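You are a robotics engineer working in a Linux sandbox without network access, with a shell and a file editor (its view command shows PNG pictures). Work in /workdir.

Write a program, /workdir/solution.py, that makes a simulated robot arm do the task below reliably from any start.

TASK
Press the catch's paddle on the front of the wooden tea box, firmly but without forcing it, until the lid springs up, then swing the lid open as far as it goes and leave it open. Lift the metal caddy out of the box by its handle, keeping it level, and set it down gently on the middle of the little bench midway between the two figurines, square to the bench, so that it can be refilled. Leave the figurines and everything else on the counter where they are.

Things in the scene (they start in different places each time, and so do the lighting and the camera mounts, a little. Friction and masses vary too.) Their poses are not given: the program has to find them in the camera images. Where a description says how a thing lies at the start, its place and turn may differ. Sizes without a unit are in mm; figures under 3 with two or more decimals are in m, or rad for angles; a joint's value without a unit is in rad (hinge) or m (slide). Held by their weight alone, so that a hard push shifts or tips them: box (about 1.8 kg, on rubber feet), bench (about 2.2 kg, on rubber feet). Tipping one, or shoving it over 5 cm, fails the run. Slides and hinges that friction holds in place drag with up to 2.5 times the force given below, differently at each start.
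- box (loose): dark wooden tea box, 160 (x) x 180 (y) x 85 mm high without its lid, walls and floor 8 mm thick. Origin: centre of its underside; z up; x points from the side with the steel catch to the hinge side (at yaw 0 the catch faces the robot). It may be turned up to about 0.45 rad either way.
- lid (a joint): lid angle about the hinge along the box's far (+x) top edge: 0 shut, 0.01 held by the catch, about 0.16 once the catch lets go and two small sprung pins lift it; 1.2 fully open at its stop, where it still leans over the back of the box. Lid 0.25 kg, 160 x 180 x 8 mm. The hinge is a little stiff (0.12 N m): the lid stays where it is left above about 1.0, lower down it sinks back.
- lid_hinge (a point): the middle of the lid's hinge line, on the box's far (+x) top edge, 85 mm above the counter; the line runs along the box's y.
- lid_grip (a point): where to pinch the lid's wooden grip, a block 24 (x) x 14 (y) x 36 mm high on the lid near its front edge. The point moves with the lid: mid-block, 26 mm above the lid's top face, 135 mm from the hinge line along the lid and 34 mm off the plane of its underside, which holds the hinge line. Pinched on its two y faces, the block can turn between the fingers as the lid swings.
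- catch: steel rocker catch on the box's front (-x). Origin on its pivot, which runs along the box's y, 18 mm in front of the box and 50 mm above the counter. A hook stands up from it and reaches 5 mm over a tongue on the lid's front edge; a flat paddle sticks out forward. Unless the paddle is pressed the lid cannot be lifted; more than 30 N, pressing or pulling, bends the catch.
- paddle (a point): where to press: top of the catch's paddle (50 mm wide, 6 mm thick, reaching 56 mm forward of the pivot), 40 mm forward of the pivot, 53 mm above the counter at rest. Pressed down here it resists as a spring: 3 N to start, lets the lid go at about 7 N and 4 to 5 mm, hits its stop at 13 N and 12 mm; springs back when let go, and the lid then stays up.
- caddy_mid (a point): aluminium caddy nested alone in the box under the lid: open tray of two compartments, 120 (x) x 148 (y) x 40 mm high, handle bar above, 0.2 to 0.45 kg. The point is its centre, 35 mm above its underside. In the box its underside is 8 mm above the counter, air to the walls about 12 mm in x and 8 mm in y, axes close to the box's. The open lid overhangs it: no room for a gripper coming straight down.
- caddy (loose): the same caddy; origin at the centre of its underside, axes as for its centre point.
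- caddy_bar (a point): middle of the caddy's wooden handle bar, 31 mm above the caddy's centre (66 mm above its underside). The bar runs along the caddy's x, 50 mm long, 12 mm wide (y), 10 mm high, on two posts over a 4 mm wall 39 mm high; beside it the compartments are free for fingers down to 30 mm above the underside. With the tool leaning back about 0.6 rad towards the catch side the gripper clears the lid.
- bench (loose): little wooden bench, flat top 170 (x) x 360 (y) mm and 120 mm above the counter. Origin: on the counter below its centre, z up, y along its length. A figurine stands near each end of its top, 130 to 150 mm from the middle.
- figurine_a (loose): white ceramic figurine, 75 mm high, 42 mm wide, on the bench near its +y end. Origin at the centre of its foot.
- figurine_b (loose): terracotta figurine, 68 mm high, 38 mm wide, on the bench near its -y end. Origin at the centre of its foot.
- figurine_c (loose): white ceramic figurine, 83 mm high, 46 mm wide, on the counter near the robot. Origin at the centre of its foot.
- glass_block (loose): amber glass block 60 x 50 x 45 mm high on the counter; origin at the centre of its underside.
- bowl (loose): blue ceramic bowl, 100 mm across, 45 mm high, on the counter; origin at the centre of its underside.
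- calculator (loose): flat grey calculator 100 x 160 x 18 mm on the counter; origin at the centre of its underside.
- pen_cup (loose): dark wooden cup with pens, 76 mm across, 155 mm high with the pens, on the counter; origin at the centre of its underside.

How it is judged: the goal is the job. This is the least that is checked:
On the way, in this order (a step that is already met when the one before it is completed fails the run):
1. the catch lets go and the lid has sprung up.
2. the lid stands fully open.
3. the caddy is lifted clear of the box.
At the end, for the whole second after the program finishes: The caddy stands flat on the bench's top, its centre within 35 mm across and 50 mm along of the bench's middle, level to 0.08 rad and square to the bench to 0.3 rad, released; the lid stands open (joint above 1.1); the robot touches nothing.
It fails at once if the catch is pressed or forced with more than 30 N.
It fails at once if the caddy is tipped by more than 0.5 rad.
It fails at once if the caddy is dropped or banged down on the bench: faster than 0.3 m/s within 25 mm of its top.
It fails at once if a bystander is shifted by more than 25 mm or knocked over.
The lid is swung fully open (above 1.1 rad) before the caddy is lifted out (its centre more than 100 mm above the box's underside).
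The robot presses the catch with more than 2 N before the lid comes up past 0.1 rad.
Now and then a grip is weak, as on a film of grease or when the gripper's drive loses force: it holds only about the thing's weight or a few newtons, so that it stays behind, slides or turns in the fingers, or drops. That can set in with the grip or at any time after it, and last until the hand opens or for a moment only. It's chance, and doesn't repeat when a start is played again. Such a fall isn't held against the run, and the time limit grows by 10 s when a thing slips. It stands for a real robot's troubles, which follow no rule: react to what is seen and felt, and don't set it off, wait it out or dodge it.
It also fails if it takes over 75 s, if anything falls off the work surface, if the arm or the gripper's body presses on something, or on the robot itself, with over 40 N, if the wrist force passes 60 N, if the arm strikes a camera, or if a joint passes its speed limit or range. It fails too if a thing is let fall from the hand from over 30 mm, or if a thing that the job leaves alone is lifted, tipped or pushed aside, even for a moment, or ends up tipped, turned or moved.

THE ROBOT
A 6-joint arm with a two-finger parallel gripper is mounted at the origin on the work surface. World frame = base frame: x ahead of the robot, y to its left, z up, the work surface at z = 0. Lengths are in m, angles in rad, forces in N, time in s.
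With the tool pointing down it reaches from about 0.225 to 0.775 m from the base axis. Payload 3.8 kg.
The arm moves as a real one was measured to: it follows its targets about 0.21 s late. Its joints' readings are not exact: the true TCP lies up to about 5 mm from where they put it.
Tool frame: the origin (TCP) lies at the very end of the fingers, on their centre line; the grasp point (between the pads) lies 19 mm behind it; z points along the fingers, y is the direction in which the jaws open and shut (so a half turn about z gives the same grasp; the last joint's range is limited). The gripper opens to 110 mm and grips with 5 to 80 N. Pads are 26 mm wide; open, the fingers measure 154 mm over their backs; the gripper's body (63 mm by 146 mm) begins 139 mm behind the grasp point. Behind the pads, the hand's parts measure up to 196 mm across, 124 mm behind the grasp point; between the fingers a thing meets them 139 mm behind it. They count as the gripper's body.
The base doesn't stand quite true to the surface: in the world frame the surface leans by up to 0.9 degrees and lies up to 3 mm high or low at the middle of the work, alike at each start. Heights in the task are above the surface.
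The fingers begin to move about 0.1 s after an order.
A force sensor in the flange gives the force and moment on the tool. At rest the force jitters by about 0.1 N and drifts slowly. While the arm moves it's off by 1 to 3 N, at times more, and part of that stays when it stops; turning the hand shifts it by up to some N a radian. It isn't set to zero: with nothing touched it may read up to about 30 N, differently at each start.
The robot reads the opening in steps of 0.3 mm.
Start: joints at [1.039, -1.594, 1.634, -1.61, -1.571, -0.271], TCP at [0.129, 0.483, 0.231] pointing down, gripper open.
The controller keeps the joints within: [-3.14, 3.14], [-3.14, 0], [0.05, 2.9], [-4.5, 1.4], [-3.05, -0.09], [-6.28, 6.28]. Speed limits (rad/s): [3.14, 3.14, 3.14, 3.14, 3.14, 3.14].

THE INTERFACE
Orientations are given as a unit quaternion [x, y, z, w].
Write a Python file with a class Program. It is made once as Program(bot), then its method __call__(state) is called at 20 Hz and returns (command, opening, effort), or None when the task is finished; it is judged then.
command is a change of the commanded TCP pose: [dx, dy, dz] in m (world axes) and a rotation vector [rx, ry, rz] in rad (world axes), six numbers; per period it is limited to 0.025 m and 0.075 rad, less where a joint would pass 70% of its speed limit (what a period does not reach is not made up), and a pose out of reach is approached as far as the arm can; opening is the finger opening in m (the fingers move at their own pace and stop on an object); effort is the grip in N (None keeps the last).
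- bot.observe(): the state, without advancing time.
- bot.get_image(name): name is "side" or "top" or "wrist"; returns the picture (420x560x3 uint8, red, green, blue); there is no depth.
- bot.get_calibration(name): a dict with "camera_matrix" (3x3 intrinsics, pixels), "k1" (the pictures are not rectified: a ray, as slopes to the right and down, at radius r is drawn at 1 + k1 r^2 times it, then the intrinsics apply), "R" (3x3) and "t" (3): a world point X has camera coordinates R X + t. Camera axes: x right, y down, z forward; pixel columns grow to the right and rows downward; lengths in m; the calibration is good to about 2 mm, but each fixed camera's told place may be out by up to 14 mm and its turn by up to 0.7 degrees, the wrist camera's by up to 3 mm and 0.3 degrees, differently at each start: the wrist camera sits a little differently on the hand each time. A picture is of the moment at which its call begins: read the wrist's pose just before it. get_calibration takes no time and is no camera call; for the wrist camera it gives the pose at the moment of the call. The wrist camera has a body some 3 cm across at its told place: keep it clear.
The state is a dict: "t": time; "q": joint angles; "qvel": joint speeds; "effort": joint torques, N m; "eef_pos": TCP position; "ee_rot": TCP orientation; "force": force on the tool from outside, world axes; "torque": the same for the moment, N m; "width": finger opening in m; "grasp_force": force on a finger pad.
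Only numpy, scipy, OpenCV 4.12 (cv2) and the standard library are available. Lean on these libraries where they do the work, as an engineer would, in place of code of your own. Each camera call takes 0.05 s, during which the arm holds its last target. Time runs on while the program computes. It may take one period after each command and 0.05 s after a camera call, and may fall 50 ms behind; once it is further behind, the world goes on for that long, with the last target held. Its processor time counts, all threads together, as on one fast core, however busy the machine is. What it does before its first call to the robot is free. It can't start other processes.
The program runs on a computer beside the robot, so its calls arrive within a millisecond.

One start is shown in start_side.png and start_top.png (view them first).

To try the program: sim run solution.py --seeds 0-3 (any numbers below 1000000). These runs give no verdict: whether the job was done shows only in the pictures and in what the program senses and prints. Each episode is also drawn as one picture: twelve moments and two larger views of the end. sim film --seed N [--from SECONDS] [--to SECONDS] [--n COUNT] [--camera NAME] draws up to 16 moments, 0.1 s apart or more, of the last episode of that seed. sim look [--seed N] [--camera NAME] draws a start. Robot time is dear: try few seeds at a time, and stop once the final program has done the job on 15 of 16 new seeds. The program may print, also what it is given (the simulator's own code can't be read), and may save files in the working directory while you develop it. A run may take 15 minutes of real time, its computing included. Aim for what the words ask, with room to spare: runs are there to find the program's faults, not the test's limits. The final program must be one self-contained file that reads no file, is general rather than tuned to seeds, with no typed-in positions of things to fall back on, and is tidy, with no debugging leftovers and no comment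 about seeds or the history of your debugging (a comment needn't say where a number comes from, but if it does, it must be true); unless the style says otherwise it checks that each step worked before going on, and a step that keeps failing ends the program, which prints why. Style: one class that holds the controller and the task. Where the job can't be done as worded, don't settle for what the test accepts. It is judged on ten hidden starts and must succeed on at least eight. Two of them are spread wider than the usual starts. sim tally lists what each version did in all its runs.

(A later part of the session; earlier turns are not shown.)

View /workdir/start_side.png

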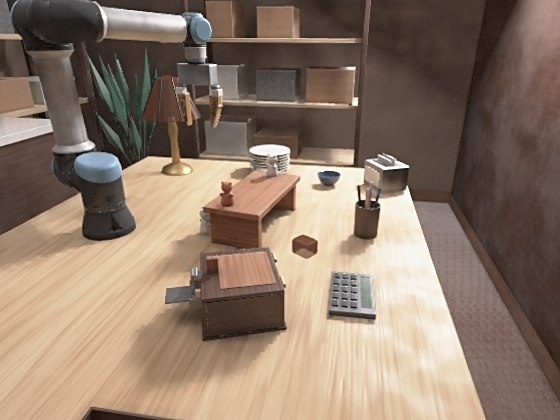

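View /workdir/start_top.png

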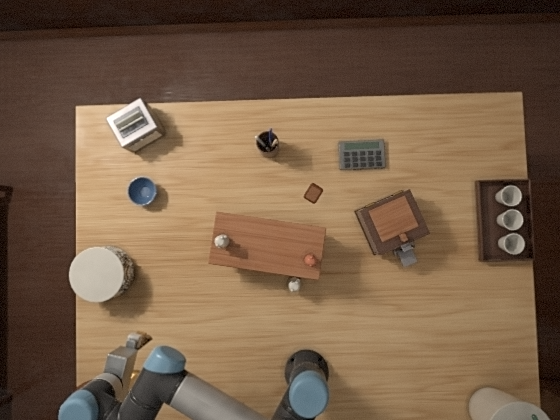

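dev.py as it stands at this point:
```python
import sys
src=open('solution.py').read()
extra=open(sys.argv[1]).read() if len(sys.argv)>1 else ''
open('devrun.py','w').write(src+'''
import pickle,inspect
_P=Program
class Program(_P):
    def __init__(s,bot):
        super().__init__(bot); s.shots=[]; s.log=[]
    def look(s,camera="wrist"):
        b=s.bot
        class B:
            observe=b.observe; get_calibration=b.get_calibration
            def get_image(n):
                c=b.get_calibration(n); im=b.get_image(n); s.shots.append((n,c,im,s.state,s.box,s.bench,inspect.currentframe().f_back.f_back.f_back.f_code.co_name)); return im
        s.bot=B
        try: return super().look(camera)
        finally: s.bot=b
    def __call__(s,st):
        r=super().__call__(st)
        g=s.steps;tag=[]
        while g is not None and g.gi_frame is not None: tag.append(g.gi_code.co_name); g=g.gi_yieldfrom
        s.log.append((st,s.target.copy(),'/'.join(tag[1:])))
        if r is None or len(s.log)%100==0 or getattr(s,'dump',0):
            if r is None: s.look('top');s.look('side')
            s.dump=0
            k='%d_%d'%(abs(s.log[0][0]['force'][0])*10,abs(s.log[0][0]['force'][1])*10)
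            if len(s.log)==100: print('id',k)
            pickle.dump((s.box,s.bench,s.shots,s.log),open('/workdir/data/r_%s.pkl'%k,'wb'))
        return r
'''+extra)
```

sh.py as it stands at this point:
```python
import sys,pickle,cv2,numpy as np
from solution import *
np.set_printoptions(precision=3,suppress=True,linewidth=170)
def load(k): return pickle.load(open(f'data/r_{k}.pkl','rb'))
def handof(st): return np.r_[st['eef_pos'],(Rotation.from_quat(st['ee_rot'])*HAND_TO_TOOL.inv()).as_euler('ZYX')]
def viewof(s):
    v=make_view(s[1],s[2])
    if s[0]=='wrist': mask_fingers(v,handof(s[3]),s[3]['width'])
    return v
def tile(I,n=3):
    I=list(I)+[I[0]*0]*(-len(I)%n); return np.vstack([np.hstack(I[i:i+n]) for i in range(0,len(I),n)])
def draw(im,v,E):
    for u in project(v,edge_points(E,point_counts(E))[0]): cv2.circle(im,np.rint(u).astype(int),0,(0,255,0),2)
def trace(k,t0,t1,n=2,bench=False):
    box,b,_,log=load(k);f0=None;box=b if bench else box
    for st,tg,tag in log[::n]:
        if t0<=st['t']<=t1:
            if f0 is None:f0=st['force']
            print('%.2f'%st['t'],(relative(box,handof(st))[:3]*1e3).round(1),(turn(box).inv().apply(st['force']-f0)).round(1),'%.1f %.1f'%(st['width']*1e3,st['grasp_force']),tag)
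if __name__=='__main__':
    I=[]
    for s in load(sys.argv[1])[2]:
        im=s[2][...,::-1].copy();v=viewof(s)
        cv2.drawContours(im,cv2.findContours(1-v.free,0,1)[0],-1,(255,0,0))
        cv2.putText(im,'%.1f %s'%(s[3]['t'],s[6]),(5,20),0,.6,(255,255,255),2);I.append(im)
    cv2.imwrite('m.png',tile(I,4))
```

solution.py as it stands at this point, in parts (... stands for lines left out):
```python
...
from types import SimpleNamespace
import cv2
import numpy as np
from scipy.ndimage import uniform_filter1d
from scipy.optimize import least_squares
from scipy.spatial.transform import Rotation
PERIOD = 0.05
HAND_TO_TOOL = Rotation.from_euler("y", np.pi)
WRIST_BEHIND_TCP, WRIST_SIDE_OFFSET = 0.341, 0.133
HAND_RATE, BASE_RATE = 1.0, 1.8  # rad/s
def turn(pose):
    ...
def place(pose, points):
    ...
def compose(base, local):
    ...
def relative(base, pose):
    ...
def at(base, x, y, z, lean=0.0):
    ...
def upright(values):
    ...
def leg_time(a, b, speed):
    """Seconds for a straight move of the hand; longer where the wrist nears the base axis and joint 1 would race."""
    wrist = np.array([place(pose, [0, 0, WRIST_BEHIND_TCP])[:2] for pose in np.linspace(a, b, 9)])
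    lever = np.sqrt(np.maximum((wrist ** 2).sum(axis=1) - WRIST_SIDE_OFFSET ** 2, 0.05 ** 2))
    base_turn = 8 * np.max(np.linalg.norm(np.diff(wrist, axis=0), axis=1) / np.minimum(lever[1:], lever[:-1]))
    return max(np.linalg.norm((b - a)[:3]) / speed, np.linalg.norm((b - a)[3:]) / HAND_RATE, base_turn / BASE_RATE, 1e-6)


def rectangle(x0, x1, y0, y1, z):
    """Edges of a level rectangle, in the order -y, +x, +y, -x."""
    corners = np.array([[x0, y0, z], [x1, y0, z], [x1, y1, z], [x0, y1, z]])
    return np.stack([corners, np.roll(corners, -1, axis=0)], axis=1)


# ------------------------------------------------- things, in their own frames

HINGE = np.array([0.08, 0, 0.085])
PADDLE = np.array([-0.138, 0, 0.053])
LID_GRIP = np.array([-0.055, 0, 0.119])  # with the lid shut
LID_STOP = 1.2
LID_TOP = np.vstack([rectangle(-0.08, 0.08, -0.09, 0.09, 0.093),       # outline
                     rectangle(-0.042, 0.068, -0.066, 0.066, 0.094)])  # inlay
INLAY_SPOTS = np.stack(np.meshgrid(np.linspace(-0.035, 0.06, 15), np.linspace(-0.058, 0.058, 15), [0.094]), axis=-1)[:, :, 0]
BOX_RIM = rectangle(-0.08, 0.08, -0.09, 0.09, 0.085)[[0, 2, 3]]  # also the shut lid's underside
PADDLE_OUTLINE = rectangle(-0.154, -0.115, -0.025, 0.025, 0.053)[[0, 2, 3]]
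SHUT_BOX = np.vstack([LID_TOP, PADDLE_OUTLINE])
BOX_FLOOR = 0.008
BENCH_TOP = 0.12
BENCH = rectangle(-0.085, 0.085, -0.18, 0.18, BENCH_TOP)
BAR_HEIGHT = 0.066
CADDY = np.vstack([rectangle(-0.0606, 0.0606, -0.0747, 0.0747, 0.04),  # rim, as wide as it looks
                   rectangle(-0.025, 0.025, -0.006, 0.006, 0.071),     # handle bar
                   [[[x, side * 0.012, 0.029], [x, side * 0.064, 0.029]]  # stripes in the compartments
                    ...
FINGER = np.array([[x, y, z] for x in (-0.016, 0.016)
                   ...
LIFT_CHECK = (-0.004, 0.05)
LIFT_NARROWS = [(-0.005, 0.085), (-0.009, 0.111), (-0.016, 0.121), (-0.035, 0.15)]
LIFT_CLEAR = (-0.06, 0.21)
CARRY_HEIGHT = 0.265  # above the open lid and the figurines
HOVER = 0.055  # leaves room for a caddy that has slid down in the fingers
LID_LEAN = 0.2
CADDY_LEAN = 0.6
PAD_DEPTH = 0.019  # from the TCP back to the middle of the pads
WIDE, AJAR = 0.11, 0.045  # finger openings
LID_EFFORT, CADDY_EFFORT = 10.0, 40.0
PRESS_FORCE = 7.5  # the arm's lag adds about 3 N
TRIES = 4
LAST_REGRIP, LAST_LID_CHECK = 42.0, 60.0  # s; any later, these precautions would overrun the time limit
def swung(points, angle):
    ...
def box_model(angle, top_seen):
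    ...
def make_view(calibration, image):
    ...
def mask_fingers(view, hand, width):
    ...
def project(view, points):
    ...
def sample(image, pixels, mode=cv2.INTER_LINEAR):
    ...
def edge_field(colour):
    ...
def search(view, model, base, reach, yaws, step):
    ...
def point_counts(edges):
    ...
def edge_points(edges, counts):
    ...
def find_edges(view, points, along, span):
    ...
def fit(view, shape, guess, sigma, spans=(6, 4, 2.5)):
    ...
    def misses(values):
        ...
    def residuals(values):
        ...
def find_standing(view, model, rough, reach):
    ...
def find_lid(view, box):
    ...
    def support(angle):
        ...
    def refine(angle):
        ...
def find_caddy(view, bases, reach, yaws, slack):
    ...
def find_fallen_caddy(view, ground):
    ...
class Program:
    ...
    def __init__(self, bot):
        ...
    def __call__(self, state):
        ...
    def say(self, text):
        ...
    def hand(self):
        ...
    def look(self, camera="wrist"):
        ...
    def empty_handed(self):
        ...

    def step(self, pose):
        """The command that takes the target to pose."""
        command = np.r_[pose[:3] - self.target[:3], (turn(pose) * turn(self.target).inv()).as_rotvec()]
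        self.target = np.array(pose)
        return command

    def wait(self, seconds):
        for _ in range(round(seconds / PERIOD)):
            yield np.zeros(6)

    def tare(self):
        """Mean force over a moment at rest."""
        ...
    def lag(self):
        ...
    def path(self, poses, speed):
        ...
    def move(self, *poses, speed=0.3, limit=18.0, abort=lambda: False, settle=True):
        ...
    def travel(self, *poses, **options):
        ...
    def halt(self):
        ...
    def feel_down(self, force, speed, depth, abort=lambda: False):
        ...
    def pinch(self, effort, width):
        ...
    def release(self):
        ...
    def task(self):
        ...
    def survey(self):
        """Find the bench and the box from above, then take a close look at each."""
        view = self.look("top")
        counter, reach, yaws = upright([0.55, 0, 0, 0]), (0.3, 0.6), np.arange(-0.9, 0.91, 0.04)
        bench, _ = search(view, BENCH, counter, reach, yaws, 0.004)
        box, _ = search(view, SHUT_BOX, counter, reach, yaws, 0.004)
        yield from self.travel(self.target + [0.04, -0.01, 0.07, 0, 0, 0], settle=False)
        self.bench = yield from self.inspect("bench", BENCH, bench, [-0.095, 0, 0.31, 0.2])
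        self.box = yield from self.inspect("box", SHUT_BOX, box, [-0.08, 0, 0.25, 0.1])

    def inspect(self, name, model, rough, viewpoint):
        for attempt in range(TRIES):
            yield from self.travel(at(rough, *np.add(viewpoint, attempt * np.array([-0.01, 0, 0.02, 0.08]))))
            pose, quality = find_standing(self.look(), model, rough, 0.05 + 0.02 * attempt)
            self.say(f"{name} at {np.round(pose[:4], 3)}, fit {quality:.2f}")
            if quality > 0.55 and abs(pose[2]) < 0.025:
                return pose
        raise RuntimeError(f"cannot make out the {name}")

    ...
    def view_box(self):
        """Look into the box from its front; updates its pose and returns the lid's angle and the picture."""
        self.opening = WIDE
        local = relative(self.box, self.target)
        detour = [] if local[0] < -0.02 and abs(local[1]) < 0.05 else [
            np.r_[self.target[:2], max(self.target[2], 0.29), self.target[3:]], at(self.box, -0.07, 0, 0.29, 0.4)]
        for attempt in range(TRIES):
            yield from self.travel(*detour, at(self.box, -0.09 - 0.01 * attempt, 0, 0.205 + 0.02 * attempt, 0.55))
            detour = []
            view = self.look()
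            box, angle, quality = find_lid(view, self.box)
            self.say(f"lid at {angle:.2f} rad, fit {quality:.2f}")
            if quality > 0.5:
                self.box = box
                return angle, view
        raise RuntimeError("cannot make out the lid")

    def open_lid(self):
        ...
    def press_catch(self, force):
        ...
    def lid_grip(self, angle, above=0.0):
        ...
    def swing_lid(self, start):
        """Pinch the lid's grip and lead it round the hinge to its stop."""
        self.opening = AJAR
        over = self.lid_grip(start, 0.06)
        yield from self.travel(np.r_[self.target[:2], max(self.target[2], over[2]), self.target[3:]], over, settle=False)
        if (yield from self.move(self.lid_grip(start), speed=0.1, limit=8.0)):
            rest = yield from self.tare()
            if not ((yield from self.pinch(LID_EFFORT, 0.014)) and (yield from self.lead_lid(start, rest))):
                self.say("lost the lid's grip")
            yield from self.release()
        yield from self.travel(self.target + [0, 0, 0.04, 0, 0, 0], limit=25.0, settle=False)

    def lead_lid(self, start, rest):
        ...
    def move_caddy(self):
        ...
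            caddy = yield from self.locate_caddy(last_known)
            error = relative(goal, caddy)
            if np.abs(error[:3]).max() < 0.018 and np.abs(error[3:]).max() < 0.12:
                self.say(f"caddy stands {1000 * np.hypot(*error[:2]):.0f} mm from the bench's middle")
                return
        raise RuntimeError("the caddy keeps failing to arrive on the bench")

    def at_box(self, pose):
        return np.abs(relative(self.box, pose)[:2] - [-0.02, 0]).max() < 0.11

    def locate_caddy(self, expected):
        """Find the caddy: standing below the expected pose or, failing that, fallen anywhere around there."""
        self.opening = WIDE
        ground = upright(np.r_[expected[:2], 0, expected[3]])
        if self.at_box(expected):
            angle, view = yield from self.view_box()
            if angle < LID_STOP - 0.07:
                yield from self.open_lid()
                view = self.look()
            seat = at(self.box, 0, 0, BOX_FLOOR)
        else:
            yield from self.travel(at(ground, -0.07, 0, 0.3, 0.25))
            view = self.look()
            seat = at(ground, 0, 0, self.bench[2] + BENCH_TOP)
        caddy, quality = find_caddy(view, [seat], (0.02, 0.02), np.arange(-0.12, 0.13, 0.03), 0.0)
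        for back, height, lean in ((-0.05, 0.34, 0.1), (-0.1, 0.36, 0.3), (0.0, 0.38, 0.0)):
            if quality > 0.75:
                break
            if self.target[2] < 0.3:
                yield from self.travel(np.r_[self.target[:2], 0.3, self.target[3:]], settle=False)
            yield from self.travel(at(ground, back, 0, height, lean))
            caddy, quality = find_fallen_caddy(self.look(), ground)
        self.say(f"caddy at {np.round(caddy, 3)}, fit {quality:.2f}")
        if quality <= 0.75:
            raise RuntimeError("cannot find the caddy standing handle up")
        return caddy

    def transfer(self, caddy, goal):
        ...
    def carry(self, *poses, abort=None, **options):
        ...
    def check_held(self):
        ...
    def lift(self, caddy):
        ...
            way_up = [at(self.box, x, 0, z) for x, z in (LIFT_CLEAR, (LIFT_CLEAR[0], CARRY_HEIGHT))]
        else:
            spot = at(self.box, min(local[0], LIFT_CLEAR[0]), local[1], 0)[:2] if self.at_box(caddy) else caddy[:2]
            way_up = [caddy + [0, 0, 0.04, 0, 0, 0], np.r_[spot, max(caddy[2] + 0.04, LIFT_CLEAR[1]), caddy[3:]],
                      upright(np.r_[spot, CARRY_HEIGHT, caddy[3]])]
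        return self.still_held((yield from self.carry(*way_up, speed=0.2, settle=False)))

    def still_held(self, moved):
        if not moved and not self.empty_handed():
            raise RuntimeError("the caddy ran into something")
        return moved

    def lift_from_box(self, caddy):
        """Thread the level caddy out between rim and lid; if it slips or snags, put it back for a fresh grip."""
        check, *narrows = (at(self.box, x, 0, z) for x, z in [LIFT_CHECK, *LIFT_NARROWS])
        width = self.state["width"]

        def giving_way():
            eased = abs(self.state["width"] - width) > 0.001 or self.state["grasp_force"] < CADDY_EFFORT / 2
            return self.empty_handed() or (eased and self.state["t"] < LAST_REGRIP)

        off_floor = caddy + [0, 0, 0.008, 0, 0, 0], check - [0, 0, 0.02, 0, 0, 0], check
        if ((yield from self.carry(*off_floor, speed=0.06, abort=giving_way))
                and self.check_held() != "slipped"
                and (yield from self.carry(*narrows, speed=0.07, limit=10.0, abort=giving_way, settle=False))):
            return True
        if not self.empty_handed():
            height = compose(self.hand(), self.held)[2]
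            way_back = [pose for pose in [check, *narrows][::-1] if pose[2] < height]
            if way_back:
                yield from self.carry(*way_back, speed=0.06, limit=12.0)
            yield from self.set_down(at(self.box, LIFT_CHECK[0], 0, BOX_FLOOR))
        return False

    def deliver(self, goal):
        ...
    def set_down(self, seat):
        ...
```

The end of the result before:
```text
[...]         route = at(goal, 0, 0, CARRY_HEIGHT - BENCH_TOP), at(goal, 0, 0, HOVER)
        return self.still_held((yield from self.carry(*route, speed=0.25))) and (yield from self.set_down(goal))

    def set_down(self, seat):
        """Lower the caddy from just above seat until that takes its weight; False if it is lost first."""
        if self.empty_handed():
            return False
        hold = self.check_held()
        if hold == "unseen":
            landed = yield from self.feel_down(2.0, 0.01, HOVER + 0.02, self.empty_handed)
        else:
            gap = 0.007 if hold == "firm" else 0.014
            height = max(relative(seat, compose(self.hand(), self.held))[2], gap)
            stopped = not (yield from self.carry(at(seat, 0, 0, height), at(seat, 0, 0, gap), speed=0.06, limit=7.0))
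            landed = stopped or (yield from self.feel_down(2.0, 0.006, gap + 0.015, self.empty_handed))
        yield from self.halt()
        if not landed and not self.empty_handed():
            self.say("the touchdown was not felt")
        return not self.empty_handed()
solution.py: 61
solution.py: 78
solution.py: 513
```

```bash
cd /workdir; python3 - <<'E'
s=open('solution.py').read()
def rep(a,b):
    global s
    assert s.count(a)==1,a
    s=s.replace(a,b)
rep("""    return max(np.linalg.norm((b - a)[:3]) / speed, np.linalg.norm((b - a)[3:]) / HAND_RATE, base_turn / BASE_RATE, 1e-6)""",
"""    distance, angle = np.linalg.norm((b - a).reshape(2, 3), axis=1)
    return max(distance / speed, angle / HAND_RATE, base_turn / BASE_RATE, 1e-6)""")
rep("""INLAY_SPOTS = np.stack(np.meshgrid(np.linspace(-0.035, 0.06, 15), np.linspace(-0.058, 0.058, 15), [0.094]), axis=-1)[:, :, 0]""",
"""INLAY_SPOTS = np.array([[[x, y, 0.094] for x in np.linspace(-0.035, 0.06, 15)] for y in np.linspace(-0.058, 0.058, 15)])""")
rep("""        yield from self.travel(np.r_[self.target[:2], max(self.target[2], over[2]), self.target[3:]], over, settle=False)""",
"""        yield from self.travel(self.raised(over[2]), over, settle=False)""")
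rep("""        detour = [] if local[0] < -0.02 and abs(local[1]) < 0.05 else [
            np.r_[self.target[:2], max(self.target[2], 0.29), self.target[3:]], at(self.box, -0.07, 0, 0.29, 0.4)]
""","""        in_front = local[0] < -0.02 and abs(local[1]) < 0.05
        detour = [] if in_front else [self.raised(0.29), at(self.box, -0.07, 0, 0.29, 0.4)]  # over the open lid
""")
rep("""            if self.target[2] < 0.3:
                yield from self.travel(np.r_[self.target[:2], 0.3, self.target[3:]], settle=False)
            yield from self.travel(at(ground, back, 0, height, lean))""","""            yield from self.travel(self.raised(0.3), at(ground, back, 0, height, lean))""")
rep("    def wait(self, seconds):",'''    def raised(self, height):
        """The target, taken straight up to at least height."""
        return np.r_[self.target[:2], max(self.target[2], height), self.target[3:]]

    def wait(self, seconds):''')
rep("0, 0, 0], settle=False)\n        self.bench","0, 0, 0], settle=False)  # rise before turning\n        self.bench")
rep("    def inspect(self, name, model, rough, viewpoint):\n",'    def inspect(self, name, model, rough, viewpoint):\n        """Measure a thing from a viewpoint (x, y, z, lean) in its frame, backing off if it does not fit."""\n')
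rep("    def still_held(self, moved):\n",'    def still_held(self, moved):\n        """Pass on the outcome of a carry through free space, where only losing the caddy may stop it."""\n')
rep("    def at_box(self, pose):\n",'    def at_box(self, pose):\n        """Whether a caddy at pose is in or over the box."""\n')
rep("""            eased = abs(""","""            eased = abs(""")
open('solution.py','w').write(s)
E
awk 'length>120{print FILENAME": "FNR}' solution.py; sim run solution.py --seeds 2000-2007 | tee runA.txt
```

```text
seed 2000: ran (41.18 s, 1.43 s of it while the program computed)
  peaks (forces smoothed over 0.04 s; joint_speed as a share of its limit): {'wrist_N': 11.97, 'joint_speed': 0.48}
  printed:
    [  3.8 s] bench at [ 0.633  0.222  0.004 -0.055], fit 0.92
    [  5.9 s] box at [ 0.609 -0.185 -0.001  0.001], fit 0.82
    [ 11.7 s] lid at 0.15 rad, fit 0.92
    [ 21.0 s] lid at 1.20 rad, fit 0.73
    [ 21.6 s] lid at 1.20 rad, fit 0.77
    [ 21.6 s] caddy at [ 0.606 -0.187  0.008 -0.01  -0.     0.   ], fit 0.92
    [ 37.2 s] caddy at [ 0.632  0.223  0.124 -0.059  0.     0.   ], fit 0.94
    [ 37.2 s] caddy stands 1 mm from the bench's middle
    [ 39.7 s] lid at 1.21 rad, fit 0.73
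    [ 39.7 s] done
seed 2001: ran (43.83 s, 1.38 s of it while the program computed)
  peaks (forces smoothed over 0.04 s; joint_speed as a share of its limit): {'wrist_N': 11.25, 'joint_speed': 0.49}
  printed:
    [  3.5 s] bench at [0.618 0.323 0.003 0.166], fit 0.92
    [  6.6 s] box at [ 0.551 -0.345 -0.004  0.411], fit 0.90
    [ 12.4 s] lid at 0.13 rad, fit 0.85
    [ 21.7 s] lid at 1.20 rad, fit 0.78
    [ 22.4 s] lid at 1.20 rad, fit 0.80
    [ 22.4 s] caddy at [ 0.549 -0.34   0.004  0.387 -0.     0.   ], fit 0.95
    [ 39.0 s] caddy at [ 0.618  0.324  0.124  0.162 -0.     0.   ], fit 0.96
    [ 39.0 s] caddy stands 1 mm from the bench's middle
    [ 42.4 s] lid at 1.20 rad, fit 0.81
    [ 42.4 s] done
seed 2002: ran (42.56 s, 1.41 s of it while the program computed)
  peaks (forces smoothed over 0.04 s; joint_speed as a share of its limit): {'wrist_N': 11.98, 'joint_speed': 0.44}
  printed:
    [  3.8 s] bench at [ 0.648  0.314  0.004 -0.202], fit 0.94
    [  6.8 s] box at [ 0.465 -0.347 -0.004 -0.318], fit 0.96
    [ 12.4 s] lid at 0.13 rad, fit 0.90
    [ 21.4 s] lid at 1.21 rad, fit 0.77
    [ 22.1 s] lid at 1.21 rad, fit 0.78
    [ 22.1 s] caddy at [ 0.465 -0.342  0.006 -0.341 -0.     0.   ], fit 0.95
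    [ 37.8 s] caddy at [ 0.648  0.315  0.124 -0.206 -0.     0.   ], fit 0.93
    [ 37.8 s] caddy stands 1 mm from the bench's middle
    [ 41.1 s] lid at 1.21 rad, fit 0.75
    [ 41.1 s] done
seed 2003: ran (41.16 s, 1.36 s of it while the program computed)
  peaks (forces smoothed over 0.04 s; joint_speed as a share of its limit): {'wrist_N': 10.7, 'joint_speed': 0.41}
  printed:
    [  3.7 s] bench at [ 0.524  0.362  0.002 -0.163], fit 0.83
    [  6.5 s] box at [ 0.623 -0.162 -0.004  0.446], fit 0.96
    [ 12.0 s] lid at 0.12 rad, fit 0.88
    [ 21.0 s] lid at 1.19 rad, fit 0.81
    [ 21.7 s] lid at 1.21 rad, fit 0.77
    [ 21.7 s] caddy at [ 0.625 -0.162  0.004  0.437 -0.     0.   ], fit 0.78
    [ 36.7 s] caddy at [ 0.523  0.363  0.122 -0.167 -0.     0.   ], fit 0.97
    [ 36.7 s] caddy stands 2 mm from the bench's middle
    [ 39.7 s] lid at 1.19 rad, fit 0.73
    [ 39.7 s] done
seed 2004: ran (40.16 s, 1.41 s of it while the program computed)
  peaks (forces smoothed over 0.04 s; joint_speed as a share of its limit): {'wrist_N': 11.22, 'joint_speed': 0.41}
  printed:
    [  3.6 s] bench at [0.447 0.12  0.    0.029], fit 0.97
    [  6.0 s] box at [ 0.495 -0.346 -0.006  0.145], fit 0.90
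    [ 11.5 s] lid at 0.14 rad, fit 0.86
    [ 20.6 s] lid at 1.20 rad, fit 0.88
    [ 21.3 s] lid at 1.20 rad, fit 0.87
    [ 21.3 s] caddy at [ 0.495 -0.344  0.003  0.135 -0.     0.   ], fit 0.93
    [ 36.0 s] caddy at [ 0.447  0.121  0.12   0.027 -0.     0.   ], fit 0.97
    [ 36.0 s] caddy stands 1 mm from the bench's middle
    [ 38.7 s] lid at 1.20 rad, fit 0.81
    [ 38.7 s] done
seed 2005: ran (40.89 s, 1.44 s of it while the program computed)
  peaks (forces smoothed over 0.04 s; joint_speed as a share of its limit): {'wrist_N': 11.76, 'joint_speed': 0.4}
  printed:
    [  4.6 s] bench at [ 0.467 -0.185 -0.002  0.106], fit 0.89
    [  6.6 s] box at [0.62  0.154 0.003 0.356], fit 0.90
    [ 12.3 s] lid at 0.15 rad, fit 0.96
    [ 21.6 s] lid at 1.21 rad, fit 0.78
    [ 22.1 s] lid at 1.20 rad, fit 0.79
    [ 22.1 s] caddy at [ 0.62   0.155  0.013  0.361 -0.     0.   ], fit 0.95
    [ 37.1 s] caddy at [ 0.467 -0.185  0.119  0.103 -0.     0.   ], fit 0.95
    [ 37.1 s] caddy stands 0 mm from the bench's middle
    [ 39.4 s] lid at 1.21 rad, fit 0.76
    [ 39.4 s] done
seed 2006: ran (42.06 s, 1.41 s of it while the program computed)
  peaks (forces smoothed over 0.04 s; joint_speed as a share of its limit): {'wrist_N': 10.91, 'joint_speed': 0.37}
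  printed:
    [  4.6 s] bench at [ 0.463 -0.211 -0.002 -0.056], fit 0.93
    [  6.7 s] box at [ 0.55   0.154  0.003 -0.128], fit 0.92
    [ 12.3 s] lid at 0.15 rad, fit 0.83
    [ 21.7 s] lid at 1.21 rad, fit 0.68
    [ 22.5 s] lid at 1.21 rad, fit 0.73
    [ 22.5 s] caddy at [ 0.553  0.157  0.011 -0.127  0.     0.   ], fit 0.90
    [ 38.2 s] caddy at [ 0.464 -0.211  0.119 -0.057 -0.     0.   ], fit 0.97
    [ 38.2 s] caddy stands 1 mm from the bench's middle
    [ 40.6 s] lid at 1.20 rad, fit 0.73
    [ 40.6 s] done
seed 2007: ran (40.5 s, 1.4 s of it while the program computed)
  peaks (forces smoothed over 0.04 s; joint_speed as a share of its limit): {'wrist_N': 12.1, 'joint_speed': 0.43}
  printed:
    [  3.8 s] bench at [ 0.451  0.117  0.001 -0.242], fit 0.90
    [  6.2 s] box at [ 0.459 -0.332 -0.005  0.144], fit 0.88
    [ 11.9 s] lid at 0.14 rad, fit 0.88
    [ 21.1 s] lid at 1.20 rad, fit 0.79
    [ 21.7 s] lid at 1.20 rad, fit 0.76
    [ 21.7 s] caddy at [ 0.457 -0.332  0.004  0.16  -0.     0.   ], fit 0.96
    [ 36.3 s] caddy at [ 0.45   0.117  0.121 -0.246 -0.     0.   ], fit 0.97
    [ 36.3 s] caddy stands 0 mm from the bench's middle
    [ 39.0 s] lid at 1.20 rad, fit 0.80
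    [ 39.0 s] done
seed 2000 drawn, picture: /workdir/pics/film_38_2000.png
seed 2001 drawn, picture: /workdir/pics/film_38_2001.png
seed 2002 drawn, picture: /workdir/pics/film_38_2002.png
seed 2003 drawn, picture: /workdir/pics/film_38_2003.png
seed 2004 drawn, picture: /workdir/pics/film_38_2004.png
seed 2005 drawn, picture: /workdir/pics/film_38_2005.png
seed 2006 drawn, picture: /workdir/pics/film_38_2006.png
seed 2007 drawn, picture: /workdir/pics/film_38_2007.png
8 run
```

```bash
cd /workdir; rm data/r_*; cat > x.py <<'E'
_Q=Program
class Program(_Q):
    def transfer(s,*a):
        raise RuntimeError('probe ends')
        yield
E
python3 dev.py x.py; sim run devrun.py --seeds 2003 | grep -E "id|caddy"; cat > t9.py <<'E'
from sh import *
import glob
for f in sorted(glob.glob('data/r_*')):
    box,bench,S,log=pickle.load(open(f,'rb'));s=[s for s in S if s[6]=='view_box'][-1];v=viewof(s)
    c,q=find_caddy(v,[at(box,0,0,.008)],(.02,.02),np.arange(-.12,.13,.03),0);print(relative(box,c),q)
    E=place(c,CADDY);P,a=edge_points(E,point_counts(E));fo,n,w,vis=find_edges(v,P,a,2);m=((project(v,P)-fo)*n).sum(1)
    im=cv2.resize(s[2][...,::-1],None,fx=4,fy=4,interpolation=cv2.INTER_CUBIC);o=im.copy()
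    for u,ww,mm in zip(project(v,P),w,m): cv2.circle(im,np.rint(u*4+1.5).astype(int),2,(0,0,255) if ww<=.5 else (255,0,0) if abs(mm)>1.3 else (0,255,0),-1)
    cv2.imwrite('m.png',np.hstack([o[400:1200,700:1550],im[400:1200,700:1550]]))
    for dx in(-.06,-.04,.04,.06): print(dx,find_caddy(v,[at(box,dx,0,.008)],(.02,.02),np.arange(-.12,.13,.03),0)[1],find_caddy(v,[at(box,0,dx,.008)],(.02,.02),np.arange(-.12,.13,.03),0)[1])
E
python3 t9.py
```

View /workdir/m.png

```text
    id 73_34
    [ 12.0 s] lid at 0.12 rad, fit 0.91
    [ 21.0 s] lid at 1.19 rad, fit 0.83
    [ 21.7 s] lid at 1.19 rad, fit 0.80
    [ 21.7 s] caddy at [ 0.625 -0.162  0.004  0.436 -0.     0.   ], fit 0.78
[ 0.001 -0.002  0.008 -0.005 -0.     0.   ] 0.776595744680851
-0.06 0.5212765957446809 0.4619883040935672
-0.04 0.5161290322580645 0.7087912087912088
0.04 0.6290322580645161 0.532967032967033
0.06 0.675531914893617 0.43352601156069365
```

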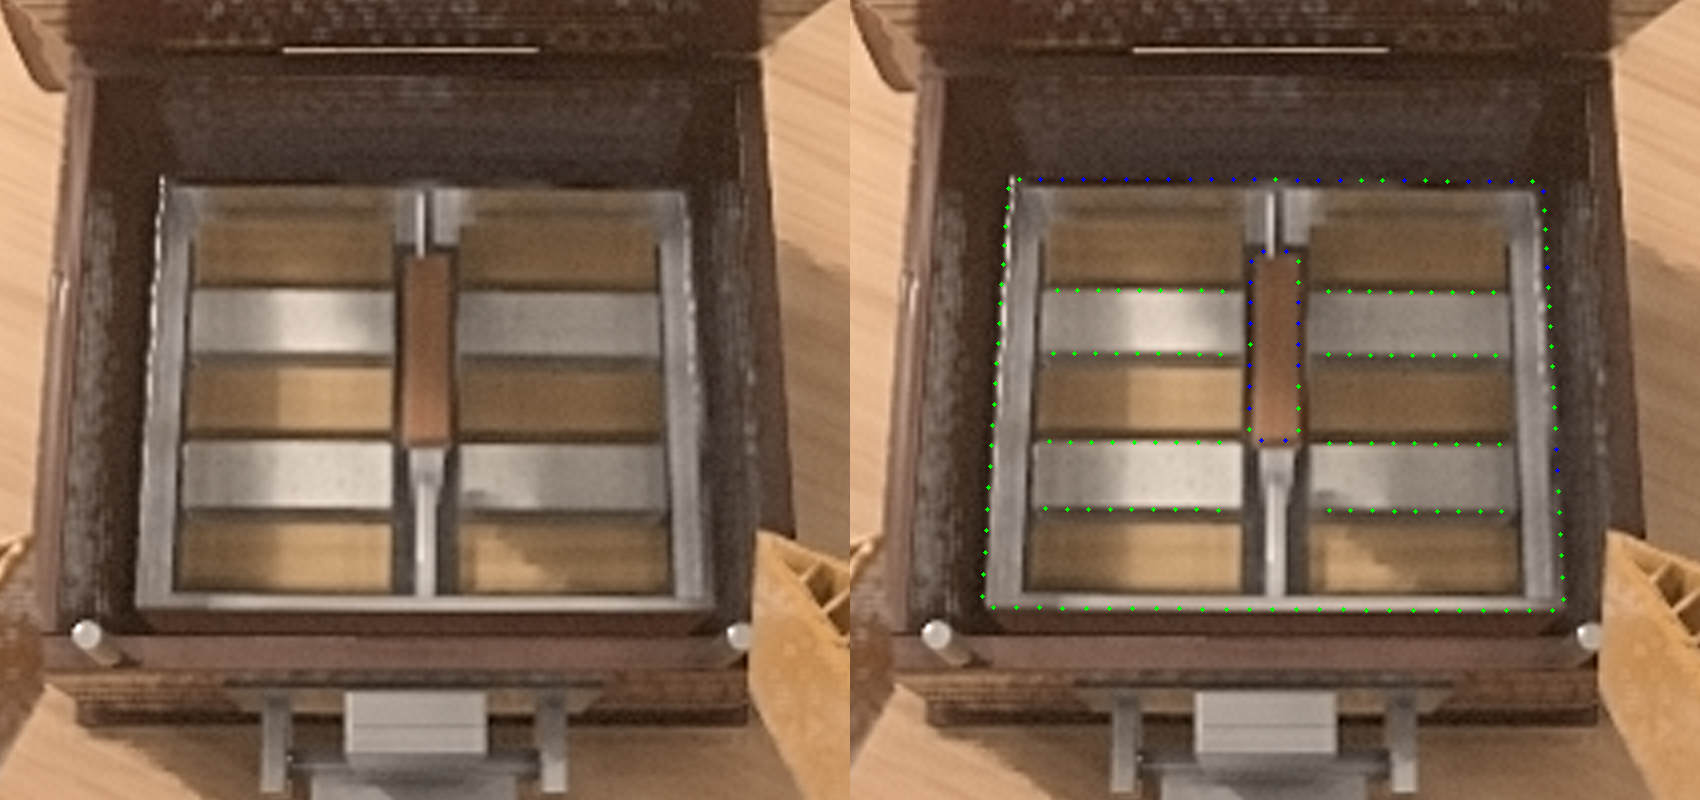

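```bash
cd /workdir; python3 - <<'E'
s=open('solution.py').read()
def rep(a,b):
    global s
    assert s.count(a)==1,a
    s=s.replace(a,b)
rep("            seat = at(self.box, 0, 0, BOX_FLOOR)\n","            seat, reach, enough = at(self.box, 0, 0, BOX_FLOOR), (0.014, 0.01), 0.65  # the walls leave little doubt\n")
rep("            seat = at(ground, 0, 0, self.bench[2] + BENCH_TOP)\n","            seat, reach, enough = at(ground, 0, 0, self.bench[2] + BENCH_TOP), (0.02, 0.02), 0.75\n")
rep("[seat], (0.02, 0.02), np","[seat], reach, np")
rep("            if quality > 0.75:\n","            if quality > enough:\n")
rep("            caddy, quality = find_fallen_caddy(self.look(), ground)\n","            caddy, quality = find_fallen_caddy(self.look(), ground)\n            enough = 0.75\n")
rep("if quality <= 0.75:","if quality <= enough:")
rep('and self.check_held() != "slipped"\n','and (self.check_held() != "slipped" or self.state["t"] > LAST_REGRIP)\n')
open('solution.py','w').write(s)
E
sim run solution.py --seeds 3000-3007 > runB.txt; sim run solution.py --seeds 3008-3015 >> runB.txt; grep -vE "bench at|box at|lid at 0.1|drawn" runB.txt | sed 's/(forces.*limit)//'
```

```text
seed 3000: ran (40.45 s, 1.4 s of it while the program computed)
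  peaks : {'wrist_N': 12.48, 'joint_speed': 0.4}
  printed:
    [ 20.7 s] lid at 1.21 rad, fit 0.74
    [ 21.2 s] lid at 1.21 rad, fit 0.72
    [ 21.2 s] caddy at [ 0.465 -0.314  0.004 -0.292 -0.     0.   ], fit 0.95
    [ 36.6 s] caddy at [ 0.51   0.106  0.12   0.237 -0.     0.   ], fit 0.95
    [ 36.6 s] caddy stands 0 mm from the bench's middle
    [ 39.0 s] lid at 1.21 rad, fit 0.73
    [ 39.0 s] done
seed 3001: ran (42.04 s, 1.44 s of it while the program computed)
  peaks : {'wrist_N': 11.85, 'joint_speed': 0.46}
  printed:
    [ 21.4 s] lid at 1.20 rad, fit 0.77
    [ 21.9 s] lid at 1.20 rad, fit 0.76
    [ 21.9 s] caddy at [ 0.49  -0.317  0.007  0.211 -0.     0.   ], fit 0.96
    [ 37.8 s] caddy at [ 0.519  0.16   0.124 -0.121  0.     0.   ], fit 0.99
    [ 37.8 s] caddy stands 0 mm from the bench's middle
    [ 40.6 s] lid at 1.20 rad, fit 0.75
    [ 40.6 s] done
seed 3002: ran (42.76 s, 1.46 s of it while the program computed)
  peaks : {'wrist_N': 11.26, 'joint_speed': 0.48}
  printed:
    [ 21.2 s] lid at 1.20 rad, fit 0.79
    [ 21.7 s] lid at 1.20 rad, fit 0.82
    [ 21.7 s] caddy at [ 0.459 -0.322  0.006 -0.089 -0.     0.   ], fit 0.97
    [ 38.1 s] caddy at [ 0.578  0.302  0.125  0.133 -0.     0.   ], fit 0.97
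    [ 38.1 s] caddy stands 1 mm from the bench's middle
    [ 41.3 s] lid at 1.20 rad, fit 0.75
    [ 41.3 s] done
seed 3003: ran (41.39 s, 1.44 s of it while the program computed)
  peaks : {'wrist_N': 11.61, 'joint_speed': 0.37}
  printed:
    [ 21.4 s] lid at 1.20 rad, fit 0.76
    [ 22.1 s] lid at 1.20 rad, fit 0.77
    [ 22.1 s] caddy at [ 0.531  0.206  0.011  0.17  -0.     0.   ], fit 0.92
    [ 37.6 s] caddy at [ 0.47  -0.169  0.118  0.023 -0.     0.   ], fit 0.96
    [ 37.6 s] caddy stands 0 mm from the bench's middle
    [ 39.9 s] lid at 1.20 rad, fit 0.71
    [ 39.9 s] done
seed 3004: ran (41.07 s, 1.37 s of it while the program computed)
  peaks : {'wrist_N': 11.65, 'joint_speed': 0.4}
  printed:
    [ 21.7 s] lid at 1.21 rad, fit 0.75
    [ 22.3 s] lid at 1.21 rad, fit 0.73
    [ 22.3 s] caddy at [0.556 0.247 0.012 0.076 0.    0.   ], fit 0.88
    [ 37.2 s] caddy at [ 0.515 -0.167  0.119 -0.192 -0.     0.   ], fit 0.98
    [ 37.2 s] caddy stands 0 mm from the bench's middle
    [ 39.6 s] lid at 1.21 rad, fit 0.72
    [ 39.6 s] done
seed 3005: ran (41.98 s, 1.38 s of it while the program computed)
  peaks : {'wrist_N': 10.97, 'joint_speed': 0.45}
  printed:
    [ 21.8 s] lid at 1.20 rad, fit 0.81
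    [ 22.3 s] lid at 1.19 rad, fit 0.80
    [ 22.3 s] caddy at [ 0.456 -0.311  0.007  0.201 -0.     0.   ], fit 0.89
    [ 37.4 s] caddy at [ 0.534  0.289  0.126 -0.043 -0.     0.   ], fit 0.96
    [ 37.4 s] caddy stands 0 mm from the bench's middle
    [ 40.5 s] lid at 1.20 rad, fit 0.76
    [ 40.5 s] done
seed 3006: ran (40.35 s, 1.35 s of it while the program computed)
  peaks : {'wrist_N': 10.95, 'joint_speed': 0.46}
  printed:
    [ 20.7 s] lid at 1.21 rad, fit 0.77
    [ 21.3 s] lid at 1.21 rad, fit 0.77
    [ 21.3 s] caddy at [ 0.605 -0.166  0.007 -0.147 -0.     0.   ], fit 0.95
    [ 36.2 s] caddy at [ 0.473  0.301  0.126  0.152 -0.     0.   ], fit 0.97
    [ 36.2 s] caddy stands 0 mm from the bench's middle
    [ 38.9 s] lid at 1.21 rad, fit 0.77
    [ 38.9 s] done
seed 3007: ran (41.28 s, 1.38 s of it while the program computed)
  peaks : {'wrist_N': 12.45, 'joint_speed': 0.4}
  printed:
    [ 21.1 s] lid at 1.20 rad, fit 0.75
    [ 21.6 s] lid at 1.20 rad, fit 0.76
    [ 21.6 s] caddy at [ 0.557 -0.177  0.009  0.126 -0.     0.   ], fit 0.91
    [ 37.2 s] caddy at [ 0.476  0.248  0.125 -0.247  0.     0.   ], fit 0.95
    [ 37.2 s] caddy stands 1 mm from the bench's middle
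    [ 39.8 s] lid at 1.20 rad, fit 0.76
    [ 39.8 s] done
8 run
seed 3008: ran (42.3 s, 1.45 s of it while the program computed)
  peaks : {'wrist_N': 10.32, 'joint_speed': 0.39}
  printed:
    [ 22.5 s] lid at 1.21 rad, fit 0.77
    [ 23.0 s] lid at 1.21 rad, fit 0.76
    [ 23.0 s] caddy at [ 0.565  0.185  0.013  0.234 -0.     0.   ], fit 0.93
    [ 38.0 s] caddy at [ 0.482 -0.33   0.117 -0.076 -0.     0.   ], fit 0.97
    [ 38.0 s] caddy stands 1 mm from the bench's middle
    [ 40.8 s] lid at 1.20 rad, fit 0.72
    [ 40.8 s] done
seed 3009: ran (41.67 s, 1.42 s of it while the program computed)
  peaks : {'wrist_N': 10.16, 'joint_speed': 0.42}
  printed:
    [ 21.8 s] lid at 1.21 rad, fit 0.79
    [ 22.6 s] lid at 1.22 rad, fit 0.80
    [ 22.6 s] caddy at [ 0.58   0.2    0.009 -0.42   0.     0.   ], fit 0.98
    [ 37.6 s] caddy at [ 0.617 -0.213  0.117 -0.024 -0.     0.   ], fit 0.96
    [ 37.6 s] caddy stands 1 mm from the bench's middle
    [ 40.2 s] lid at 1.21 rad, fit 0.79
    [ 40.2 s] done
seed 3010: ran (40.75 s, 1.4 s of it while the program computed)
  peaks : {'wrist_N': 12.14, 'joint_speed': 0.47}
  printed:
    [ 20.6 s] lid at 1.21 rad, fit 0.78
    [ 21.3 s] lid at 1.21 rad, fit 0.77
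    [ 21.3 s] caddy at [ 0.591 -0.137  0.008 -0.364  0.     0.   ], fit 0.91
    [ 36.7 s] caddy at [ 0.533  0.326  0.125  0.205 -0.     0.   ], fit 0.95
    [ 36.7 s] caddy stands 0 mm from the bench's middle
    [ 39.3 s] lid at 1.21 rad, fit 0.81
    [ 39.3 s] done
seed 3011: ran (43.45 s, 1.4 s of it while the program computed)
  peaks : {'wrist_N': 12.59, 'joint_speed': 0.35}
  printed:
    [ 22.7 s] lid at 1.21 rad, fit 0.86
    [ 23.5 s] lid at 1.21 rad, fit 0.84
    [ 23.5 s] caddy at [ 0.526  0.335  0.015  0.035 -0.     0.   ], fit 0.94
    [ 38.9 s] caddy at [ 0.594 -0.249  0.118  0.282  0.     0.   ], fit 0.97
    [ 38.9 s] caddy stands 1 mm from the bench's middle
    [ 42.0 s] lid at 1.20 rad, fit 0.84
    [ 42.0 s] done
seed 3012: ran (40.35 s, 1.4 s of it while the program computed)
  peaks : {'wrist_N': 11.74, 'joint_speed': 0.45}
  printed:
    [ 21.0 s] lid at 1.19 rad, fit 0.85
    [ 21.7 s] lid at 1.19 rad, fit 0.75
    [ 21.7 s] caddy at [ 0.538 -0.298  0.008 -0.097 -0.     0.   ], fit 0.96
    [ 36.3 s] caddy at [ 0.51   0.14   0.125 -0.102 -0.     0.   ], fit 0.98
    [ 36.3 s] caddy stands 1 mm from the bench's middle
    [ 38.9 s] lid at 1.19 rad, fit 0.84
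    [ 38.9 s] done
seed 3013: ran (41.35 s, 1.35 s of it while the program computed)
  peaks : {'wrist_N': 11.05, 'joint_speed': 0.48}
  printed:
    [ 20.8 s] lid at 1.20 rad, fit 0.83
    [ 21.5 s] lid at 1.20 rad, fit 0.79
    [ 21.5 s] caddy at [ 0.513 -0.35   0.002 -0.299 -0.     0.   ], fit 0.97
    [ 37.2 s] caddy at [ 0.574  0.111  0.119 -0.168 -0.     0.   ], fit 0.98
    [ 37.2 s] caddy stands 1 mm from the bench's middle
    [ 39.9 s] lid at 1.20 rad, fit 0.71
    [ 39.9 s] done
seed 3014: ran (40.26 s, 1.36 s of it while the program computed)
  peaks : {'wrist_N': 11.22, 'joint_speed': 0.46}
  printed:
    [ 21.0 s] lid at 1.20 rad, fit 0.78
    [ 21.7 s] lid at 1.20 rad, fit 0.76
    [ 21.7 s] caddy at [ 0.592 -0.128  0.009  0.433 -0.     0.   ], fit 0.95
    [ 36.1 s] caddy at [ 0.496  0.302  0.126  0.18  -0.     0.   ], fit 0.97
    [ 36.1 s] caddy stands 1 mm from the bench's middle
    [ 38.8 s] lid at 1.20 rad, fit 0.74
    [ 38.8 s] done
seed 3015: ran (42.44 s, 1.39 s of it while the program computed)
  peaks : {'wrist_N': 11.88, 'joint_speed': 0.47}
  printed:
    [ 21.3 s] lid at 1.21 rad, fit 0.83
    [ 21.8 s] lid at 1.21 rad, fit 0.84
    [ 21.8 s] caddy at [ 0.52  -0.246  0.007 -0.15  -0.     0.   ], fit 0.94
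    [ 38.0 s] caddy at [ 0.587  0.326  0.126  0.053 -0.     0.   ], fit 0.96
    [ 38.0 s] caddy stands 0 mm from the bench's middle
    [ 41.0 s] lid at 1.21 rad, fit 0.80
    [ 41.0 s] done
8 run
```

```bash
cd /workdir; python3 - <<'E'
import cv2,numpy as np,re,subprocess
from sh import tile
I=[];D=[]
for l in open('runB.txt'):
    m=re.match(r'seed (\d+) drawn, picture: (\S+)',l)
    if not m: continue
    e=cv2.resize(cv2.imread(m[2])[675:,600:],(560,420),interpolation=cv2.INTER_AREA)
    s=cv2.imread(subprocess.run(['sim','look','--seed',m[1],'--camera','top'],capture_output=True,text=True).stdout.split()[1])
    g=lambda x:cv2.cvtColor(x,cv2.COLOR_BGR2GRAY)
    o=np.dstack([g(e),g(e),g(s)])
    for A,x in((I,e),(D,o)):
        x=x[90:330,70:490].copy();cv2.putText(x,m[1],(3,15),0,.5,(0,0,0),2);A.append(x)
cv2.imwrite('m0.png',tile(I,4));cv2.imwrite('m.png',tile(D,4))
E
sim tally | tail -25; awk 'length>120{print FNR}' solution.py; grep -nE "seed|pickle|open\(" solution.py
```

View /workdir/m0.png

View /workdir/m.png

```text
versions 1-2: 10 runs
version 3, probe2.py: 2 runs, on seeds 2-3; peak wrist force 15 N, highest fall 0 mm, largest shift of a thing to be left alone 0 mm
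version 4, devrun.py: 3 runs, on seeds 0-2; peak wrist force 15 N, highest fall 0 mm, largest shift of a thing to be left alone 0 mm
version 5, devrun.py: 6 runs, on seeds 2-7; peak wrist force 12 N, highest fall 0 mm, largest shift of a thing to be left alone 0 mm
version 6, inj_a.py: 1 runs, on seeds 8; peak wrist force 11 N, highest fall 0 mm, largest shift of a thing to be left alone 0 mm
version 7, inj_b.py: 1 runs, on seeds 9; peak wrist force 11 N, highest fall 33 mm, largest shift of a thing to be left alone 0 mm
version 8, inj_c.py: 1 runs, on seeds 1; peak wrist force 12 N, highest fall 103 mm, largest shift of a thing to be left alone 10 mm
version 9, inj_d.py: 1 runs, on seeds 10; peak wrist force 11 N, highest fall 59 mm, largest shift of a thing to be left alone 0 mm
version 10, inj_e.py: 1 runs, on seeds 131; peak wrist force 12 N, highest fall 0 mm, largest shift of a thing to be left alone 0 mm
version 11, devrun.py: 4 runs, on seeds 100,103,118,127; peak wrist force 12 N, highest fall 0 mm, largest shift of a thing to be left alone 0 mm
version 12, solution.py: 8 runs, on seeds 2000-2007; peak wrist force 12 N, highest fall 0 mm, largest shift of a thing to be left alone 0 mm
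version 13, devrun.py: 1 runs, on seeds 2003; peak wrist force 11 N, highest fall 0 mm, largest shift of a thing to be left alone 0 mm
version 14, solution.py as it stands: 16 runs, on seeds 3000-3015; peak wrist force 13 N, highest fall 0 mm, largest shift of a thing to be left alone 0 mm
```

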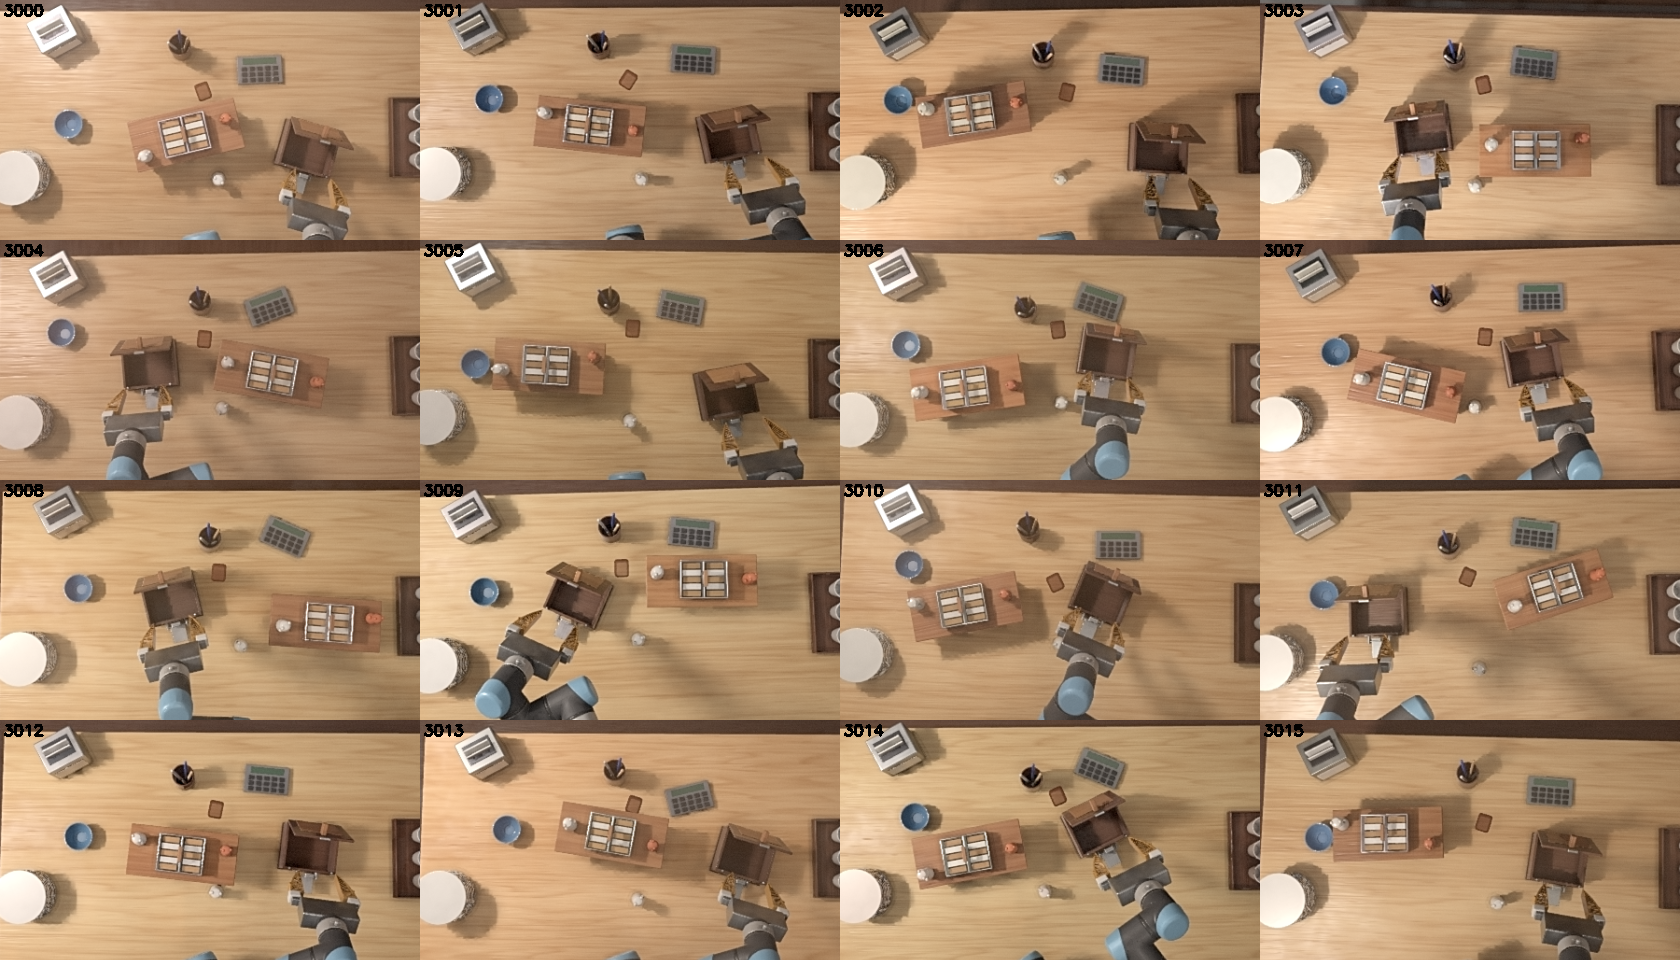

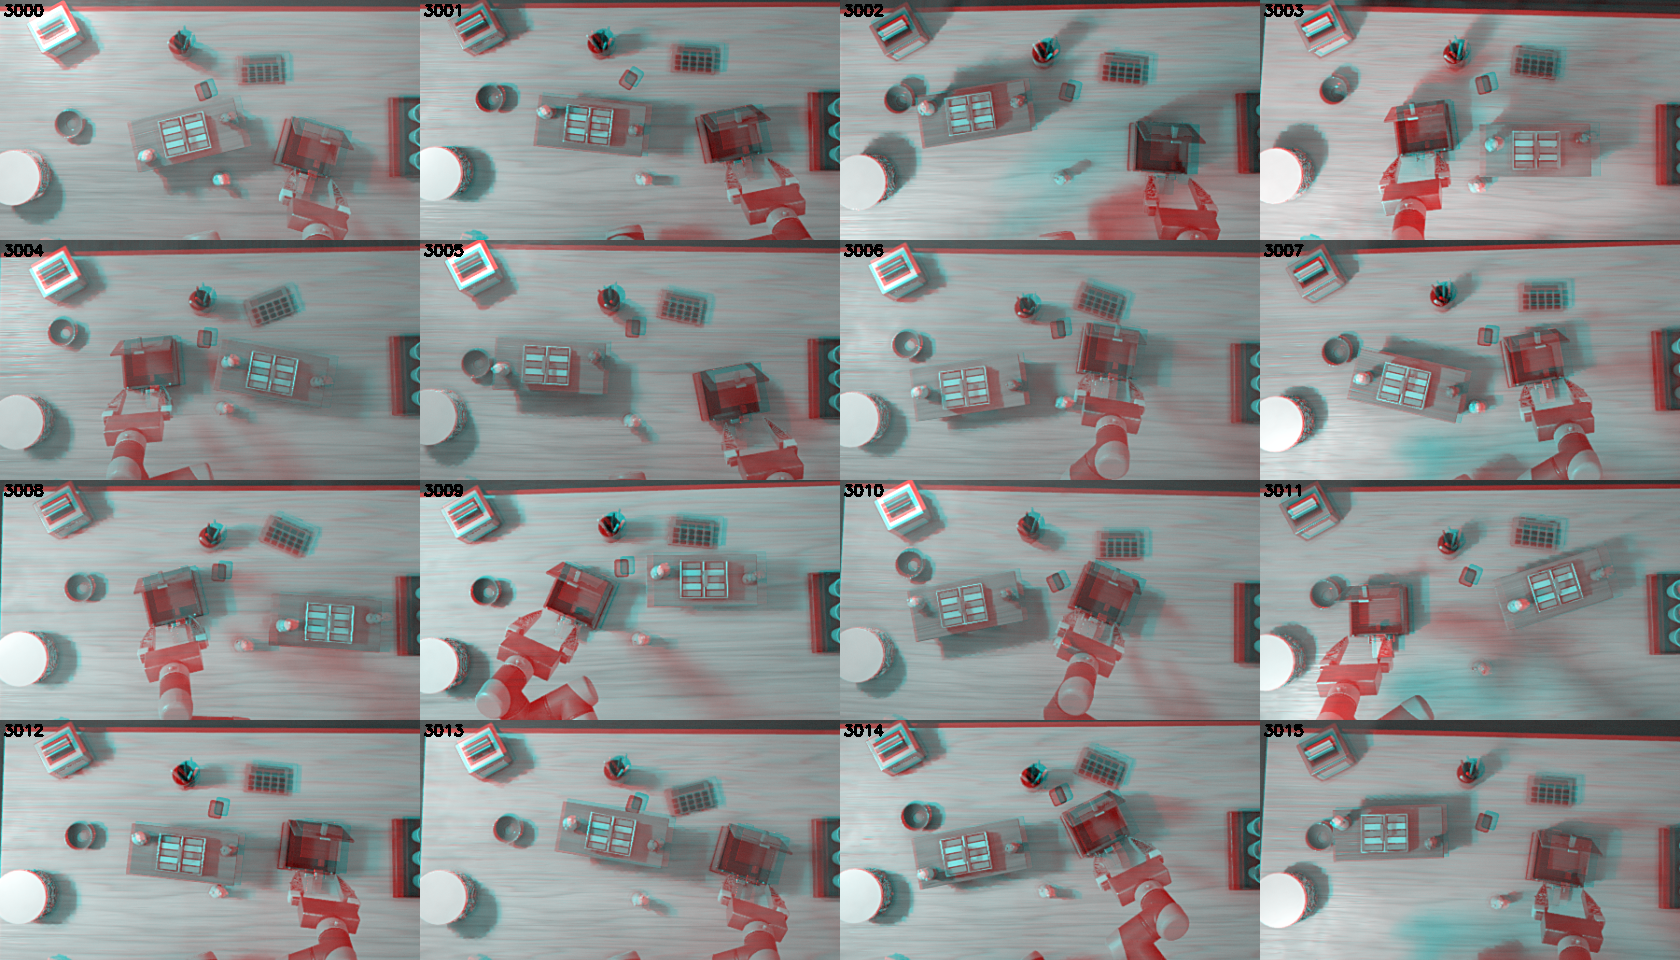

